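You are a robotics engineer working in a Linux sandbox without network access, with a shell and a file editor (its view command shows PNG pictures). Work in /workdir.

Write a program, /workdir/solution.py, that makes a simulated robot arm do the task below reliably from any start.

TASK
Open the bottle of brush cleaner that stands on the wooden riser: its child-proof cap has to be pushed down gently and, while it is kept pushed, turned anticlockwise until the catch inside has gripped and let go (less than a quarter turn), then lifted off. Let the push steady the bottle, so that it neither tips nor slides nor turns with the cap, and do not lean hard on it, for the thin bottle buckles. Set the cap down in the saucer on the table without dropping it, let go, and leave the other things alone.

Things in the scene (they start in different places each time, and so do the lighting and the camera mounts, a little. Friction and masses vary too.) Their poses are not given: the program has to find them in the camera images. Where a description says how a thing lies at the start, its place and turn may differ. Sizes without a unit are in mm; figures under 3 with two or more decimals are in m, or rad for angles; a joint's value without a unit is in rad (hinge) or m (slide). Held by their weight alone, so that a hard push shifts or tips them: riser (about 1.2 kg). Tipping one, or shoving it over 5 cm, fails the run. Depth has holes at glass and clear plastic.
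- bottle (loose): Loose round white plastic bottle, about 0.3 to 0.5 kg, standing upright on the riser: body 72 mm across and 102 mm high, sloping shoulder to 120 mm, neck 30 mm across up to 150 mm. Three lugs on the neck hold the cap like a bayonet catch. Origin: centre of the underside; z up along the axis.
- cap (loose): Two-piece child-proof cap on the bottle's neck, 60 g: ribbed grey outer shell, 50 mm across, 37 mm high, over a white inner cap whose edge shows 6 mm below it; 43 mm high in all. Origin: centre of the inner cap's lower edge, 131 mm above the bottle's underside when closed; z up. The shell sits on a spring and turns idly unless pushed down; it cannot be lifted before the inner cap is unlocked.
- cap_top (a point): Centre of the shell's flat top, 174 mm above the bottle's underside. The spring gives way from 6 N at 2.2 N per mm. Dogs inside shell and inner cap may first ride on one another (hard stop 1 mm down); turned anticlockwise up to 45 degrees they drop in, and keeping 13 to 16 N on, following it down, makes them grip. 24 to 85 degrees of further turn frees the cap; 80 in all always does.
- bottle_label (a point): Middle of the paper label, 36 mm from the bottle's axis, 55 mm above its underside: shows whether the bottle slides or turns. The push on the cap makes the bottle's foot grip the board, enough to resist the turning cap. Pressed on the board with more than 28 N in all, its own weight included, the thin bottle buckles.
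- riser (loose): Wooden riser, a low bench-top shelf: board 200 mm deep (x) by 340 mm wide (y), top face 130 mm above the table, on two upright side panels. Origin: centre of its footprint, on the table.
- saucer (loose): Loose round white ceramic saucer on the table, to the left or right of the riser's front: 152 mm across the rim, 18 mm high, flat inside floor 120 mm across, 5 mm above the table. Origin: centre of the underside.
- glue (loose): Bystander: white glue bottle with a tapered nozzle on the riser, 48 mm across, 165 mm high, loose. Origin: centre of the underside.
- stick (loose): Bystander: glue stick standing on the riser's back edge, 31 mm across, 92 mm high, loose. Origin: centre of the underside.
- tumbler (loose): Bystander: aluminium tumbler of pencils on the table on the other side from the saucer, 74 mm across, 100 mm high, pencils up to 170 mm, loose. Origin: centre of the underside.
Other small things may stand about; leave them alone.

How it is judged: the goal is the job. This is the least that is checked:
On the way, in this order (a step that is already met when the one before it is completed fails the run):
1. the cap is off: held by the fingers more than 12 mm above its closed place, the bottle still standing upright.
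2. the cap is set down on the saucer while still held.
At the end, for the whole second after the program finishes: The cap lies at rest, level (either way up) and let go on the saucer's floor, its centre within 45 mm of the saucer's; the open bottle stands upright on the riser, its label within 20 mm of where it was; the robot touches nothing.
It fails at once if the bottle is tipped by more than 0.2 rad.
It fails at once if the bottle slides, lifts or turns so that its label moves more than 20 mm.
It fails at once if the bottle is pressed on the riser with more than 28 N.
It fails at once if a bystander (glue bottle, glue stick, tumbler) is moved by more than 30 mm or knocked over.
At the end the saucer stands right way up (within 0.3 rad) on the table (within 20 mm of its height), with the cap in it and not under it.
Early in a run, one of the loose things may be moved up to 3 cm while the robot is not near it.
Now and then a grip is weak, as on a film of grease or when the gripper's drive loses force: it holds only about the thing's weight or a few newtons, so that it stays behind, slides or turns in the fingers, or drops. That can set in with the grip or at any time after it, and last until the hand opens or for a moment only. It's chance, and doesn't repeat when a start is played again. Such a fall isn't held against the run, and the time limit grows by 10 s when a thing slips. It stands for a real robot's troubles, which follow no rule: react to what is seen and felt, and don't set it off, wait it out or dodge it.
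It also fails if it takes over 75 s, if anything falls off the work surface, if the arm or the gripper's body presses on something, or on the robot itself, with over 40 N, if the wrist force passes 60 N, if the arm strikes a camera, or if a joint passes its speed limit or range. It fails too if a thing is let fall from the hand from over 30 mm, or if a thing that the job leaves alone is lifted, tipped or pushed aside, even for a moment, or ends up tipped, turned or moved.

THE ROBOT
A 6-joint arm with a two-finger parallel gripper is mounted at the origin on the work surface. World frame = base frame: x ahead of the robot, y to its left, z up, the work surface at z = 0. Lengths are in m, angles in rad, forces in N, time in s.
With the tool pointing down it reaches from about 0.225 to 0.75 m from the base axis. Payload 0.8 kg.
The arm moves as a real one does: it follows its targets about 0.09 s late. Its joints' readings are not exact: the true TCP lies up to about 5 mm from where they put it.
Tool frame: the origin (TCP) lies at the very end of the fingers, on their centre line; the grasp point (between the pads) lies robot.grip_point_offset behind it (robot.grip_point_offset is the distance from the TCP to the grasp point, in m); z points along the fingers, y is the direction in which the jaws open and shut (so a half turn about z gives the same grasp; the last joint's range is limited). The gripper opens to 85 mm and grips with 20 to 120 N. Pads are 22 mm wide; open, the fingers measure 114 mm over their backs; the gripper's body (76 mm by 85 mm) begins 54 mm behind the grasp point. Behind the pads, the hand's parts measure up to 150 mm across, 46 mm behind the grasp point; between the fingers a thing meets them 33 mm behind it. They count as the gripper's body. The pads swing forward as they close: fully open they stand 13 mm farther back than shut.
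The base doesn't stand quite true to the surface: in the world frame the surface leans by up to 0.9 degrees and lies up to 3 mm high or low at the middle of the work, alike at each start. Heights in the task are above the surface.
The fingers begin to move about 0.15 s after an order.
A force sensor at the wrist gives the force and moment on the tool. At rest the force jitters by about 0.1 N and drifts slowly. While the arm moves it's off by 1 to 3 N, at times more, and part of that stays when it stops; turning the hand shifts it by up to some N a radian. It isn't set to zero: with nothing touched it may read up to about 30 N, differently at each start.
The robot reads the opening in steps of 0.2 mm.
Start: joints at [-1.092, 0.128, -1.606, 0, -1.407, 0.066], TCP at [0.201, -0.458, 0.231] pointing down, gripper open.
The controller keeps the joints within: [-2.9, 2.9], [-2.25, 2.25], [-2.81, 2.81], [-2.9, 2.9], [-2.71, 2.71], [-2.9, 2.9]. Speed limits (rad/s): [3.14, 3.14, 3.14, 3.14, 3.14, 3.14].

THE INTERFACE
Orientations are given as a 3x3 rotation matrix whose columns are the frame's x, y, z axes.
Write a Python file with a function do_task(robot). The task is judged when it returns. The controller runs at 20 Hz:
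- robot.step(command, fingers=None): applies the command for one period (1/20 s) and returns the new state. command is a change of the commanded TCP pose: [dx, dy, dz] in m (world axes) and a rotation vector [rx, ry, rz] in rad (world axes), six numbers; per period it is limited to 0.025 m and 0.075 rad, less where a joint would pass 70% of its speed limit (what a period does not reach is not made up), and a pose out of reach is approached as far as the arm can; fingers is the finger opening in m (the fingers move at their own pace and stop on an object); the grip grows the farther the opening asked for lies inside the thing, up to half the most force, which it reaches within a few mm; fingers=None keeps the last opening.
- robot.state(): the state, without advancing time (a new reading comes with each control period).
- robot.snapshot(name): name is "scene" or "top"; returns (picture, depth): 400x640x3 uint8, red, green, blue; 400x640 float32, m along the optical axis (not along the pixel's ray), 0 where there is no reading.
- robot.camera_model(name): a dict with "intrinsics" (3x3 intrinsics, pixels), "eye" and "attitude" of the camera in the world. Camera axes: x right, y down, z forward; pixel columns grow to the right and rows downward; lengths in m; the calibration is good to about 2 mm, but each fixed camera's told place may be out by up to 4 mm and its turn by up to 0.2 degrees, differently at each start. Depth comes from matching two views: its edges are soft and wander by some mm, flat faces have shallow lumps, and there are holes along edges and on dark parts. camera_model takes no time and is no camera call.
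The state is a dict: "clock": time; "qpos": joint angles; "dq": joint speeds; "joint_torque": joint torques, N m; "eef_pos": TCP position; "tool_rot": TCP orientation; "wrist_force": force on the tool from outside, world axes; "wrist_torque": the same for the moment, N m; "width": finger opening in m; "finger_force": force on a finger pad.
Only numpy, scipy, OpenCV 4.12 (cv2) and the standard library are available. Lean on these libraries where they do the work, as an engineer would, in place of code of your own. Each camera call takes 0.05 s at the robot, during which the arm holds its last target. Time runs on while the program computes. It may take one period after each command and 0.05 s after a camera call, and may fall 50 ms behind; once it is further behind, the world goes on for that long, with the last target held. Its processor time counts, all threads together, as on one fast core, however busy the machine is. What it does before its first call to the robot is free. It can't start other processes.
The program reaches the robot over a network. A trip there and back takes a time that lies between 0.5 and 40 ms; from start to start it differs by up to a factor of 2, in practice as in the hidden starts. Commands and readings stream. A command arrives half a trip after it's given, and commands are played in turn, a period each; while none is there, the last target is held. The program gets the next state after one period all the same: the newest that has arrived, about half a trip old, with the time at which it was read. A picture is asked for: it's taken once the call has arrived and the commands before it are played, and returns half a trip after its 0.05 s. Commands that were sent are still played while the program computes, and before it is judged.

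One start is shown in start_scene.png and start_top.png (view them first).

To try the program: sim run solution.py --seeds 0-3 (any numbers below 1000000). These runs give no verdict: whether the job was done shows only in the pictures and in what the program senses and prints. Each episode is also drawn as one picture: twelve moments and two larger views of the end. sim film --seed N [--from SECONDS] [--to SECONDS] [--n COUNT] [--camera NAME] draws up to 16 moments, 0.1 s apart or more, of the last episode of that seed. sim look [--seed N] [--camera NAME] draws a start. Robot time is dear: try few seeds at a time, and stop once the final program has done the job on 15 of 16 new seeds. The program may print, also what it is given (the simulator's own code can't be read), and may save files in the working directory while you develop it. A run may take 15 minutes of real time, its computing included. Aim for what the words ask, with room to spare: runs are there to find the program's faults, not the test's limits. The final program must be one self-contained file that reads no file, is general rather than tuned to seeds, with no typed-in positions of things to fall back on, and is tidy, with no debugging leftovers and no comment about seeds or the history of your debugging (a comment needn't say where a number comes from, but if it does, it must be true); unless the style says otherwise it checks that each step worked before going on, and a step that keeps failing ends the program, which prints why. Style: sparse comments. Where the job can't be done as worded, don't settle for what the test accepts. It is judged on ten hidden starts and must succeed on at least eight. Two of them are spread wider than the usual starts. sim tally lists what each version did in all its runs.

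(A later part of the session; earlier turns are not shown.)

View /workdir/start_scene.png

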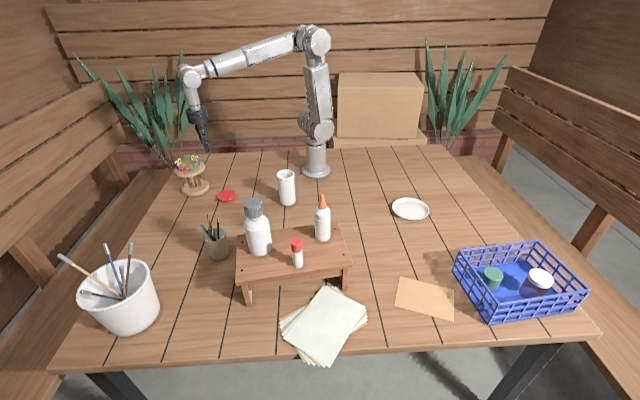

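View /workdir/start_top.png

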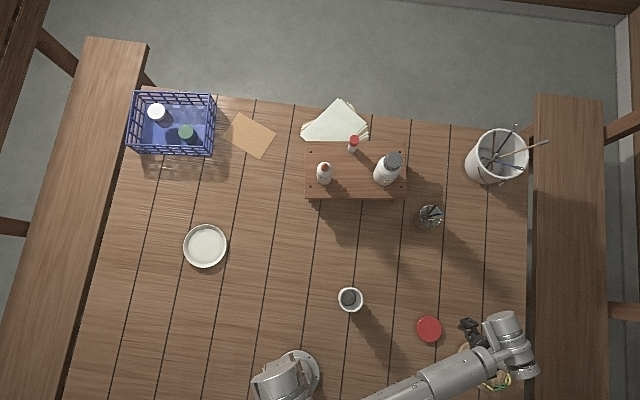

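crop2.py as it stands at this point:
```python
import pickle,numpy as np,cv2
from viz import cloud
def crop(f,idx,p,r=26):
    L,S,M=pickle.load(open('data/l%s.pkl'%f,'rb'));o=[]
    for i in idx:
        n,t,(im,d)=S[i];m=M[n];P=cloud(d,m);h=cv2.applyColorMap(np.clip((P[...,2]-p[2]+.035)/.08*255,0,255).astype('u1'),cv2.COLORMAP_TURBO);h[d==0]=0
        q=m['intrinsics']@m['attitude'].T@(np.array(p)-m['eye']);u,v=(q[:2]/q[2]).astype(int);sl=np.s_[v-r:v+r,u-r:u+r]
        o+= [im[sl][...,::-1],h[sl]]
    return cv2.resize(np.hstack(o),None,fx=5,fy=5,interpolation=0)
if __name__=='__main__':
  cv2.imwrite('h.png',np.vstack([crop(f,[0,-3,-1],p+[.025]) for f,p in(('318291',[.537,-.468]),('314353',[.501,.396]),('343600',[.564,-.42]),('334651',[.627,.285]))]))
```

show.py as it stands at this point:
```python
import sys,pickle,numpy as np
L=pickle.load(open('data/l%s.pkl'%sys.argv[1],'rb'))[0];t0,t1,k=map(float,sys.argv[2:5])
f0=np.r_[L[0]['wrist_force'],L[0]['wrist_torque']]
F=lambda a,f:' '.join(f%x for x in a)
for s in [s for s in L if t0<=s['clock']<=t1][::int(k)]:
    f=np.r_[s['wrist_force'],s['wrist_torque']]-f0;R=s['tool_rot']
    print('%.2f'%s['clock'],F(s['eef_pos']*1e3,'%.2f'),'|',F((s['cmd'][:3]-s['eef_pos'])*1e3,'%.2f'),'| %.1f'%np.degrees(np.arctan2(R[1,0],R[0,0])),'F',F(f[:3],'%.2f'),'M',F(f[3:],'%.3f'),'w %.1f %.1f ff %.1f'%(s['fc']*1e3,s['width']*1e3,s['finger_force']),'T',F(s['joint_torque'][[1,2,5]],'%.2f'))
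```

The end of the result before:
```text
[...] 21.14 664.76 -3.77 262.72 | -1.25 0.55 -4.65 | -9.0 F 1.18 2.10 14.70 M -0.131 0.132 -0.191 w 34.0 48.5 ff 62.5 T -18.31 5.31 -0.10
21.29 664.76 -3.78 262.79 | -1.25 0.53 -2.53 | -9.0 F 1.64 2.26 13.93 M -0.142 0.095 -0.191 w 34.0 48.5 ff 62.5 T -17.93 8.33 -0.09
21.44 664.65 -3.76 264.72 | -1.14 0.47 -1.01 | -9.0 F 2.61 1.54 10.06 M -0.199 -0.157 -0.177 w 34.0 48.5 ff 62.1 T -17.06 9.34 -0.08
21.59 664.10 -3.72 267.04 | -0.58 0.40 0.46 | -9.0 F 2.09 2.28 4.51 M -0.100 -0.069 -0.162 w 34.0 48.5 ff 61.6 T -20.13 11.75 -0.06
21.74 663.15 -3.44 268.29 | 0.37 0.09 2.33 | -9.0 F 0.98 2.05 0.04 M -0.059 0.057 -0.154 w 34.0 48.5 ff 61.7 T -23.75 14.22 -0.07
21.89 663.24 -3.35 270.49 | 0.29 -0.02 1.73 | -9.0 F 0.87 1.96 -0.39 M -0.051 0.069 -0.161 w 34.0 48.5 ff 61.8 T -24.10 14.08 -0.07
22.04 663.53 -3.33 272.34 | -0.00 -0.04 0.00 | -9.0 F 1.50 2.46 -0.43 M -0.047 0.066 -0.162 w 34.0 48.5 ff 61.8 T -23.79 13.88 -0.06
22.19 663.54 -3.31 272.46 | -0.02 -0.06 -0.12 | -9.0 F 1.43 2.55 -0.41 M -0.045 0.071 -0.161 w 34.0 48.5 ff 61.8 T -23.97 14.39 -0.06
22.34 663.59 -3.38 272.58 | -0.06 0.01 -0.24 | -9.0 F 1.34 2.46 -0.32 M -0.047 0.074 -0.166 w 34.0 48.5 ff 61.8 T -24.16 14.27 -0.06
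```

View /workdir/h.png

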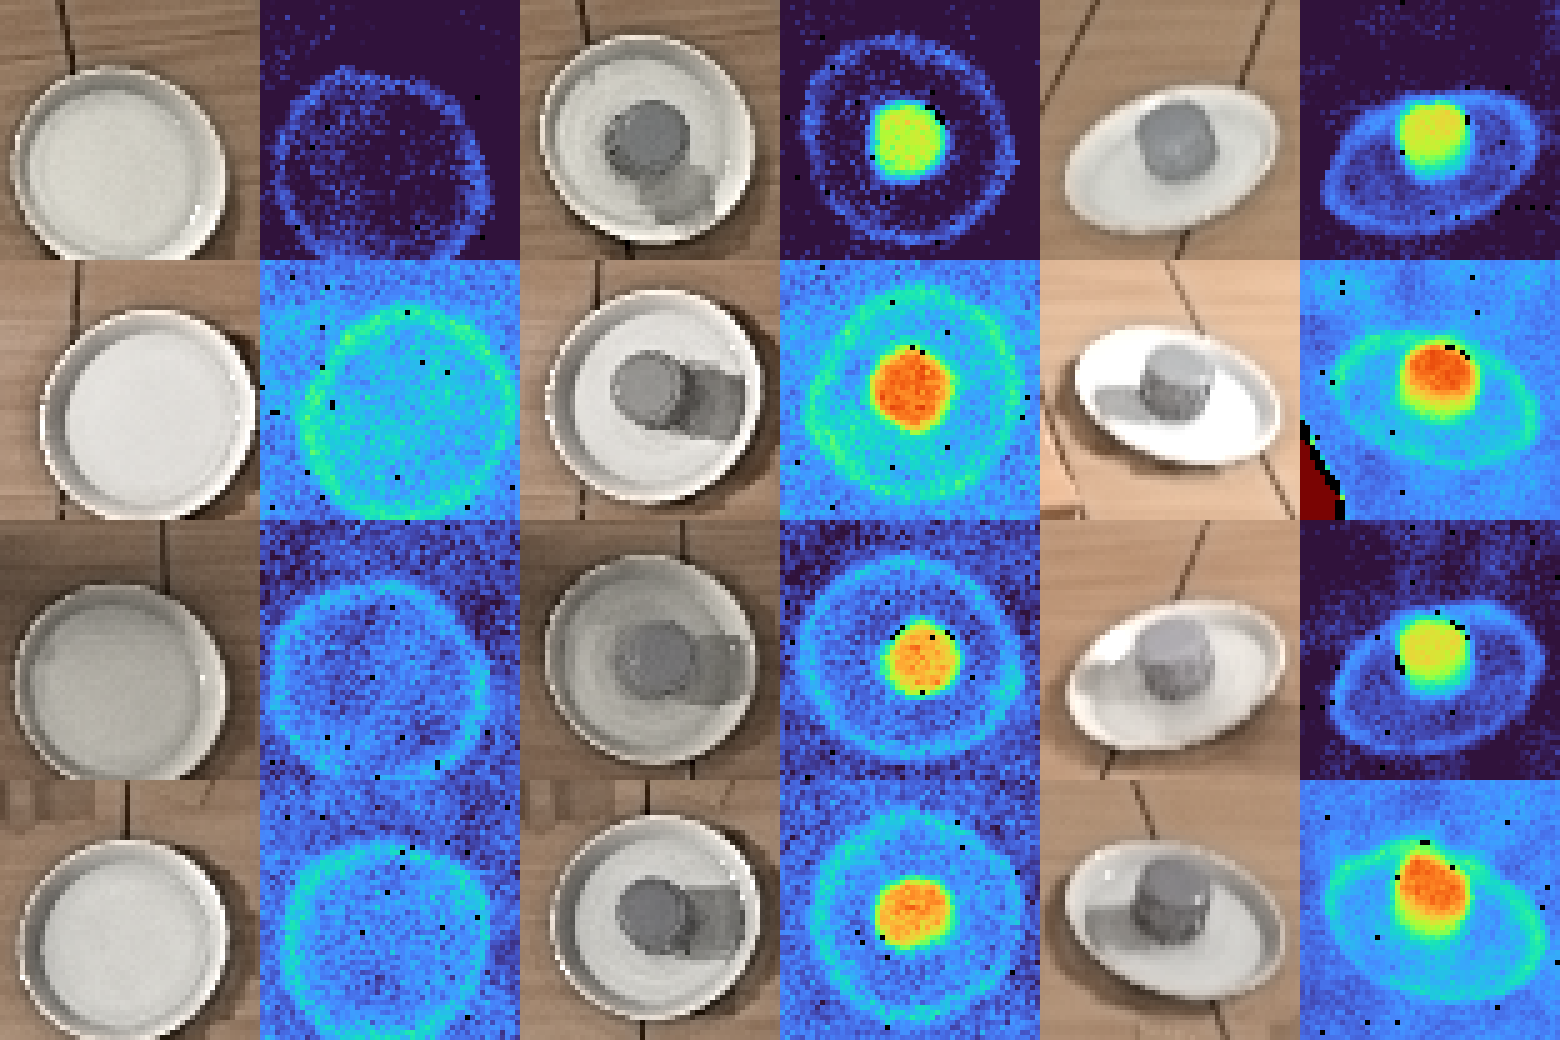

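```bash
cd /workdir; cat > fault.py <<'E'

_pt=Job.push_and_turn;_sd=Job.set_down;_st=Arm.step;_lc=Job.lift_cap
_F={}
def _cfg(r): return FAULTS.get(int(r.camera_model('top')['eye'][0]*1e6),FAULTS.get(0,{}))
def pt(s,yaw,angle,zero):
    c=_cfg(s.robot)
    if 'short' in c: angle=np.radians(c.pop('short'))
    if 'turnslip' in c: _F['t']=s.arm.state['clock']+c.pop('turnslip')
    return _pt(s,yaw,angle,zero)
def lc(s,z):
    c=_cfg(s.robot)
    if 'liftslip' in c: _F['t']=s.arm.state['clock']+c.pop('liftslip')
    return _lc(s,z)
def sd(s,*a):
    c=_cfg(s.robot)
    if 'drop' in c: _F['t']=s.arm.state['clock']+c.pop('drop')
    return _sd(s,*a)
def st(s,pos=None,rot=None,fingers=None):
    if fingers is not None:_F['f']=fingers
    if 't' in _F and s.state['clock']>_F['t']:
        fingers=max(.056,_F['f'])
        if s.state['clock']>_F['t']+.35: del _F['t'];fingers=_F['f']
    return _st(s,pos,rot,fingers)
Job.push_and_turn=pt;Job.set_down=sd;Arm.step=st;Job.lift_cap=lc
E
(cat solution.py fault.py; echo "FAULTS={318291:dict(short=15,drop=2.0),314353:dict(turnslip=2.8,drop=2.6),343600:dict(liftslip=2.6,drop=1.8),334651:dict(drop=1.3)}
def _stop(s,*a): raise Failure('dev stop')
Job.pick_up=_stop"; cat log.py) > t.py; mkdir -p keep; cp data/l*.pkl keep/; sim run t.py --seeds 1-4 | grep -v -e 'DBG saucer' -e 'DBG gaps' -e 'DBG touch'
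```

```text
seed 1: ran (38.71 s, 0.4 s of it while the program computed)
  peaks (forces smoothed over 0.04 s; joint_speed as a share of its limit): {'wrist_N': 15.38, 'joint_speed': 0.39}
  printed:
    DBG bottle [ 0.66686646 -0.00474748] [ 0.66641498 -0.00543382]
    DBG turned 18.075 14.999999999999998 15.403137722762368 0.03808510483002454 0.0015996224732817144
    DBG lift 19.275 0.006 5.55 0.005 0.048462000000000005 62.60861693881452
    The cap is still locked. Gripping again.
    DBG turned 27.7083 66.0 14.353181088451695 0.06855263439101586 0.004449993492273985
    DBG lift 29.0583 0.006 0.68 0.001 0.048462000000000005 61.78075747098774
    DBG lift 29.8917 0.013 0.56 0.001 0.048462000000000005 61.777419964782894
    DBG lift 30.825 0.022 0.62 0.001 0.048462000000000005 61.78580524865538
    DBG lift 31.9083 0.034 0.61 0.001 0.048462000000000005 61.787970936857164
    DBG [2.82 2.95 3.11 3.14 3.09 2.97 2.9  2.8  2.78 2.89 3.02 3.   2.81 2.57
     2.3  2.06 2.02 2.36 2.71]
    DBG fits [(np.float64(0.0020230554870916666), array([ 0.56699392, -0.3012596 ,  0.02390551]), array([-0.8660254,  0.5      ,  0.       ]))]
    DBG cap 36.8917 (array([ 0.56699392, -0.3012596 ,  0.02390551]), array([-0.8660254,  0.5      ,  0.       ]))
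    The cap is not properly in the saucer. Picking it up again.
    Stopped: dev stop.
    /workdir/data/l318291.pkl
seed 2: ran (33.93 s, 0.36 s of it while the program computed)
  peaks (forces smoothed over 0.04 s; joint_speed as a share of its limit): {'wrist_N': 14.56, 'joint_speed': 0.39}
  printed:
    DBG bottle [ 0.62465669 -0.02479228] [ 0.62495806 -0.02535106]
    DBG slip 19.1917 39.55125318885594 9.888341276160688 2.3200914525773753
    The grip gave way. Gripping again.
    DBG lift 23.5417 0.006 0.4 0.0 0.048216 61.75299470778555
    DBG lift 24.3583 0.013 0.65 0.0 0.048216 61.756295431405306
    DBG lift 25.2833 0.022 0.53 0.0 0.048216 61.7575719114393
    DBG lift 26.35 0.034 0.43 0.0 0.048216 61.75771601032466
    DBG [3.14 2.24 2.5  2.72 2.9  3.   2.99 2.92 2.87 2.86 2.87 2.88 2.91 2.89
     2.87 2.82 2.65 2.51 2.35]
    DBG fits [(np.float64(0.002236909760576522), array([0.68546857, 0.35565216, 0.02389459]), array([1., 0., 0.]))]
    DBG cap 32.1167 (array([0.68546857, 0.35565216, 0.02389459]), array([1., 0., 0.]))
    The cap is not properly in the saucer. Picking it up again.
    Stopped: dev stop.
    /workdir/data/l314353.pkl
seed 3: ran (50.98 s, 0.57 s of it while the program computed)
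  peaks (forces smoothed over 0.04 s; joint_speed as a share of its limit): {'wrist_N': 14.67, 'joint_speed': 0.39}
  printed:
    DBG bottle [ 0.61008696 -0.02032342] [ 0.61081187 -0.01971881]
    DBG turned 21.225 81.0 14.626127580601786 0.030246274273129908 0.004491334334169428
    DBG lift 22.575 0.006 0.55 0.0 0.048462000000000005 61.760968425478495
    DBG lift 23.4083 0.013 0.51 0.0 0.048462000000000005 61.75738223710141
    DBG lift 24.3417 0.022 0.01 0.0 0.056088000000000006 0.0
    The cap is still locked. Gripping again.
    DBG turned 34.1333 55.0 14.332624929942531 0.10951252247442117 0.004810287450436546
    DBG lift 35.5333 0.006 0.57 -0.001 0.048462000000000005 61.793477313188994
    DBG lift 36.3667 0.013 0.55 -0.001 0.048462000000000005 61.79242464004575
    DBG lift 37.3 0.022 0.55 -0.001 0.048462000000000005 61.792519413811675
    DBG lift 38.3833 0.034 0.58 -0.001 0.048462000000000005 61.79209846138498
    DBG [3.59 4.15 4.17 4.22 4.32 4.41 4.51 4.55 4.62 4.65 4.71 4.67 4.6  4.49
     4.42 4.32 4.24 4.17 4.15]
    DBG fits [(np.float64(0.0035898668358924422), array([ 0.57837746, -0.20286711,  0.00603593]), array([0., 0., 1.]))]
    DBG [3.59 4.15 4.17 4.22 4.32 4.41 4.51 4.55 4.62 4.65 4.71 4.67 4.6  4.49
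     4.42 4.32 4.24 4.17 4.15]
    DBG fits [(np.float64(0.0035898668358924422), array([ 0.57837746, -0.20286711,  0.00603593]), array([0., 0., 1.])), (np.float64(0.0035899703854744658), array([ 0.57838668, -0.20288701,  0.00602806]), array([0., 0., 1.]))]
    DBG cap 43.275 None
    DBG [3.62 4.1  4.11 4.13 4.25 4.38 4.54 4.68 4.73 4.71 4.71 4.64 4.53 4.43
     4.38 4.35 4.34 4.23 4.15]
    DBG fits [(np.float64(0.0036220055290803214), array([ 0.57905935, -0.20359618,  0.00531722]), array([0., 0., 1.]))]
    DBG [3.62 4.1  4.11 4.13 4.25 4.38 4.54 4.68 4.73 4.71 4.71 4.64 4.53 4.43
     4.38 4.35 4.34 4.24 4.15]
    DBG fits [(np.float64(0.0036220055290803214), array([ 0.57905935, -0.20359618,  0.00531722]), array([0., 0., 1.])), (np.float64(0.0036220056570109398), array([ 0.57905933, -0.20359618,  0.00531722]), array([0., 0., 1.]))]
    DBG cap 49.1 None
    Stopped: the cap is nowhere to be seen.
    /workdir/data/l343600.pkl
seed 4: ran (31.91 s, 0.28 s of it while the program computed)
  peaks (forces smoothed over 0.04 s; joint_speed as a share of its limit): {'wrist_N': 14.91, 'joint_speed': 0.39}
  printed:
    DBG bottle [ 0.62831045 -0.15777703] [ 0.62822618 -0.15781357]
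    DBG turned 20.5083 81.0 14.531747136521357 0.03784678126700425 0.004482585853429866
    DBG lift 21.8583 0.006 1.03 0.0 0.048216 61.7533113778336
    DBG lift 22.6667 0.013 1.11 0.0 0.048216 61.752184713841416
    DBG lift 23.575 0.022 0.96 0.0 0.048216 61.75632333965041
    DBG lift 24.6417 0.034 1.0 0.0 0.048216 61.759648267761804
    DBG [1.64 2.62 2.58 2.53 2.49 2.45 2.41 2.36 2.39 2.43 2.43 2.46 2.48 2.54
     2.58 2.6  2.59 2.58 2.58]
    DBG fits [(np.float64(0.001641956376778123), array([ 0.66257808, -0.01512061,  0.15063902]), array([0., 0., 1.]))]
    DBG cap 30.175 (array([ 0.66257808, -0.01512061,  0.15063902]), array([0., 0., 1.]))
    The cap is not properly in the saucer. Picking it up again.
    Stopped: dev stop.
    /workdir/data/l334651.pkl
seed 1 drawn, picture: /workdir/pics/film_15_1.png
seed 2 drawn, picture: /workdir/pics/film_15_2.png
seed 3 drawn, picture: /workdir/pics/film_15_3.png
seed 4 drawn, picture: /workdir/pics/film_15_4.png
4 run
```

```bash
cd /workdir; mkdir -p keep2; cp data/l*.pkl keep2/; python3 -c "
from crop2 import *
cv2.imwrite('h.png',np.vstack([crop(f,[0,-3,-1],p) for f,p in(('318291',[.567,-.301,.02]),('314353',[.685,.356,.03]),('343600',[.578,-.203,.02]),('334651',[.6626,-.015,.155]))]))"; python3 show.py 343600 24.2 35 4
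```

View /workdir/h.png

View /workdir/pics/film_15_3.png

```text
24.24 612.26 -21.21 292.76 | -0.23 0.29 -0.44 | -9.0 F -0.61 0.63 0.26 M 0.007 -0.002 -0.040 w 34.0 56.1 ff 0.0 T -20.00 13.50 -0.04
24.63 612.25 -21.21 293.04 | -0.22 0.30 -0.73 | -9.0 F -1.01 0.43 1.70 M 0.046 0.031 -0.041 w 34.0 47.2 ff 61.2 T -20.06 12.81 -0.02
24.83 612.26 -21.21 293.03 | -0.22 0.29 -0.72 | -9.0 F -0.87 0.52 2.15 M 0.050 0.035 -0.048 w 34.0 47.2 ff 61.2 T -19.97 12.30 -0.02
25.03 612.24 -21.24 293.03 | -0.21 0.32 -0.72 | -9.0 F -0.68 0.85 1.91 M 0.119 0.024 -0.039 w 34.0 47.2 ff 61.2 T -19.87 11.78 -0.02
25.23 612.29 -21.22 292.04 | -0.27 0.32 -3.56 | -9.0 F -0.80 1.38 5.65 M 0.153 0.109 -0.048 w 34.0 47.2 ff 61.4 T -20.66 8.91 -0.01
25.43 612.37 -21.24 290.57 | -0.35 0.34 -0.37 | -9.0 F -1.75 1.24 9.31 M 0.179 0.241 -0.038 w 34.0 47.2 ff 61.8 T -18.89 10.65 -0.00
25.63 612.32 -21.25 291.35 | -0.30 0.36 -1.15 | -9.0 F -1.38 0.78 7.28 M 0.164 0.178 -0.046 w 34.0 47.2 ff 61.7 T -18.95 10.38 0.00
25.83 612.34 -21.23 291.36 | -0.31 0.34 -1.16 | -9.0 F -1.65 1.07 7.47 M 0.162 0.181 -0.049 w 44.2 47.2 ff 61.7 T -18.97 10.37 0.02
26.03 612.34 -21.24 291.36 | -0.31 0.35 -1.16 | -9.0 F -1.68 0.85 7.54 M 0.160 0.189 -0.039 w 50.2 47.2 ff 61.7 T -18.96 10.34 -0.01
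26.23 612.21 -21.26 290.97 | -0.18 0.37 -0.77 | -9.0 F -0.58 0.72 0.29 M 0.007 0.007 -0.038 w 85.0 50.7 ff 0.0 T -20.43 11.66 0.01
26.43 611.97 -21.40 290.24 | 0.05 0.51 -0.04 | -9.0 F -0.69 0.24 -0.02 M 0.008 0.004 -0.044 w 85.0 67.4 ff 0.0 T -20.32 11.69 -0.01
26.63 611.98 -21.42 290.24 | 0.05 0.53 -0.08 | -9.0 F -0.63 0.45 -0.06 M 0.006 -0.002 -0.042 w 85.0 84.9 ff 0.0 T -20.30 11.68 0.03
26.83 611.88 -21.41 290.10 | 0.14 0.52 -0.88 | -10.3 F -0.40 0.61 0.44 M 0.002 -0.000 -0.040 w 85.0 85.1 ff 0.0 T -20.82 11.39 0.09
27.03 611.88 -21.42 288.62 | 0.14 0.54 -1.49 | -16.1 F 0.03 -0.60 -0.09 M 0.009 -0.000 -0.031 w 85.0 85.1 ff 0.0 T -21.20 11.44 0.11
27.23 611.87 -21.43 286.05 | 0.14 0.56 -1.89 | -26.1 F -0.46 1.02 -0.78 M 0.012 -0.007 -0.024 w 85.0 85.1 ff 0.0 T -21.59 11.45 0.09
27.43 611.84 -21.41 282.73 | 0.16 0.57 -2.03 | -39.2 F -0.53 0.13 -0.81 M 0.011 -0.005 -0.014 w 85.0 85.1 ff 0.0 T -21.79 11.50 0.09
27.63 611.82 -21.43 279.18 | 0.18 0.60 -1.99 | -53.5 F 1.02 -0.28 -0.73 M 0.006 -0.005 -0.012 w 85.0 85.1 ff 0.0 T -21.75 11.56 0.09
27.83 611.81 -21.43 275.82 | 0.18 0.62 -1.77 | -67.4 F 0.08 0.43 -0.14 M -0.002 -0.013 -0.004 w 85.0 85.1 ff 0.0 T -21.44 11.62 0.08
28.03 611.79 -21.42 273.05 | 0.20 0.62 -1.32 | -78.9 F -0.15 0.40 -0.84 M 0.000 -0.009 -0.002 w 85.0 85.1 ff 0.0 T -21.08 11.66 0.09
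28.23 611.77 -21.42 271.19 | 0.21 0.62 -0.72 | -86.8 F 0.23 -0.78 -1.29 M 0.002 -0.017 -0.006 w 85.0 85.1 ff 0.0 T -20.79 11.70 0.06
28.43 611.86 -21.42 270.48 | 0.12 0.63 -0.17 | -89.9 F 0.41 -0.07 0.01 M -0.002 -0.010 -0.005 w 85.0 85.1 ff 0.0 T -21.00 11.69 0.05
28.63 611.96 -21.54 270.52 | 0.03 0.74 -0.21 | -90.0 F 0.09 -0.33 -0.38 M 0.004 -0.012 -0.011 w 85.0 85.1 ff 0.0 T -21.49 11.87 0.06
28.83 612.01 -21.52 270.51 | -0.02 0.73 -0.20 | -90.0 F 0.15 -0.01 -0.18 M -0.002 -0.015 -0.004 w 75.0 85.1 ff 0.0 T -21.95 12.00 0.05
29.03 612.03 -21.23 270.51 | -0.04 0.43 -0.20 | -90.0 F 0.24 -0.43 0.01 M 0.009 -0.005 -0.005 w 57.0 78.2 ff 0.0 T -22.39 12.17 0.05
29.23 612.04 -21.11 270.50 | -0.05 0.31 -0.19 | -90.0 F 0.26 -0.07 -0.08 M -0.007 -0.013 -0.005 w 53.0 56.6 ff 0.0 T -22.88 12.34 0.04
29.43 612.04 -21.13 270.51 | -0.06 0.33 -0.20 | -90.0 F 0.62 -0.10 0.12 M -0.002 -0.016 -0.006 w 49.0 52.6 ff 0.0 T -23.35 12.50 0.03
29.63 612.12 -21.15 270.54 | -0.14 0.35 -0.23 | -90.0 F 0.59 0.04 0.74 M -0.002 -0.048 -0.006 w 45.0 49.0 ff 31.7 T -23.81 12.65 0.03
29.83 612.12 -21.16 270.58 | -0.14 0.36 -0.26 | -90.0 F 0.50 0.17 1.30 M 0.036 -0.057 -0.005 w 34.0 48.5 ff 61.4 T -24.00 12.77 0.02
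30.03 612.12 -21.15 270.65 | -0.14 0.36 -0.34 | -90.0 F 0.50 0.26 1.33 M 0.034 -0.073 -0.001 w 34.0 48.5 ff 61.5 T -24.05 12.88 0.01
30.23 612.26 -21.15 270.67 | -0.28 0.36 -1.56 | -90.0 F -0.24 -0.21 1.43 M 0.004 0.077 0.002 w 34.0 48.5 ff 61.5 T -24.00 10.87 -0.00
30.43 612.38 -21.17 269.93 | -0.40 0.39 -2.01 | -90.0 F -0.04 -0.32 3.69 M 0.026 0.137 0.002 w 34.0 48.5 ff 61.5 T -22.28 10.01 -0.01
30.63 612.40 -21.15 269.21 | -0.42 0.38 -2.49 | -90.0 F -0.79 -0.03 6.73 M 0.050 0.238 -0.005 w 34.0 48.5 ff 61.8 T -20.66 8.97 -0.02
30.83 612.43 -21.15 268.49 | -0.46 0.39 -2.97 | -90.0 F -1.56 0.24 8.46 M 0.067 0.322 0.002 w 34.0 48.5 ff 61.9 T -19.75 8.42 -0.00
31.03 612.46 -21.16 267.76 | -0.49 0.40 -3.45 | -90.0 F -1.89 0.52 10.08 M 0.084 0.421 -0.004 w 34.0 48.5 ff 62.1 T -18.80 7.89 -0.00
31.23 612.50 -21.17 267.09 | -0.53 0.41 -3.80 | -90.0 F -2.34 0.45 11.14 M 0.101 0.506 -0.003 w 34.0 48.5 ff 62.2 T -17.90 7.39 0.01
31.43 612.53 -21.17 266.58 | -0.57 0.42 -4.04 | -90.0 F -2.48 0.46 12.06 M 0.109 0.570 -0.000 w 34.0 48.5 ff 62.3 T -17.20 6.99 -0.02
31.63 612.55 -21.16 266.19 | -0.59 0.41 -4.16 | -89.5 F -2.61 0.79 12.87 M 0.114 0.620 -0.002 w 34.0 48.5 ff 62.4 T -16.70 6.71 -0.07
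31.83 612.92 -21.23 266.15 | -0.96 0.48 -4.44 | -86.6 F -1.50 0.58 12.45 M 0.067 0.427 -0.027 w 34.0 48.5 ff 62.6 T -16.40 6.13 -0.10
32.03 613.17 -21.27 266.01 | -1.20 0.52 -4.64 | -82.2 F -1.32 -0.55 14.30 M 0.077 0.366 -0.036 w 34.0 48.5 ff 62.7 T -16.14 5.79 -0.12
32.23 613.19 -21.28 265.91 | -1.22 0.53 -4.62 | -77.6 F -1.51 0.28 13.69 M 0.076 0.372 -0.036 w 34.0 48.5 ff 62.7 T -15.96 5.72 -0.10
32.43 613.20 -21.28 265.86 | -1.24 0.54 -4.66 | -72.8 F -1.68 0.06 14.41 M 0.048 0.373 -0.043 w 34.0 48.5 ff 62.7 T -15.94 5.68 -0.11
32.63 613.24 -21.30 265.86 | -1.28 0.56 -4.74 | -68.0 F -0.88 0.12 14.72 M 0.033 0.362 -0.042 w 34.0 48.5 ff 62.7 T -15.86 5.62 -0.12
32.83 613.29 -21.35 265.83 | -1.33 0.60 -4.65 | -63.2 F -1.95 0.63 14.73 M 0.004 0.327 -0.045 w 34.0 48.5 ff 62.7 T -15.91 5.61 -0.10
33.03 613.33 -21.36 265.84 | -1.37 0.62 -4.70 | -58.4 F -1.59 -0.15 13.93 M -0.024 0.288 -0.045 w 34.0 48.5 ff 62.7 T -16.03 5.56 -0.12
33.23 613.36 -21.33 265.84 | -1.40 0.58 -4.75 | -53.6 F -1.60 1.02 14.52 M 0.202 0.344 -0.089 w 34.0 48.5 ff 62.7 T -15.77 5.52 -0.15
33.43 613.57 -21.26 265.86 | -1.61 0.52 -4.73 | -48.8 F -0.40 -0.05 13.80 M 0.002 0.140 -0.125 w 34.0 48.5 ff 62.7 T -15.91 5.51 -0.17
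33.63 613.68 -21.27 265.83 | -1.71 0.52 -4.69 | -44.0 F -0.07 0.91 13.66 M -0.007 0.074 -0.136 w 34.0 48.5 ff 62.7 T -16.03 5.48 -0.19
33.83 613.72 -21.25 265.85 | -1.75 0.51 -4.80 | -39.2 F -0.34 1.17 14.90 M -0.018 0.081 -0.141 w 34.0 48.5 ff 62.7 T -16.11 5.26 -0.20
34.03 613.76 -21.25 265.84 | -1.79 0.51 -4.86 | -35.3 F -0.21 0.06 14.51 M -0.019 0.071 -0.136 w 34.0 48.5 ff 62.7 T -16.18 5.13 -0.17
34.23 613.77 -21.25 265.85 | -1.81 0.51 -4.47 | -35.0 F -0.27 0.37 14.54 M -0.016 0.069 -0.138 w 34.0 48.5 ff 62.7 T -15.92 5.26 -0.18
34.43 613.65 -21.26 266.00 | -1.68 0.49 -1.55 | -35.0 F 0.05 0.14 11.57 M -0.020 -0.067 -0.119 w 34.0 48.5 ff 62.5 T -16.36 9.10 -0.15
34.63 613.39 -21.27 268.98 | -1.41 0.48 0.30 | -35.0 F 1.39 0.13 6.86 M -0.092 -0.305 -0.021 w 34.0 48.5 ff 62.0 T -16.92 10.36 -0.07
34.83 611.81 -21.03 271.29 | 0.18 0.21 2.55 | -35.0 F 0.05 0.10 -1.23 M -0.062 -0.137 -0.021 w 34.0 48.5 ff 61.8 T -20.87 14.56 -0.07
```

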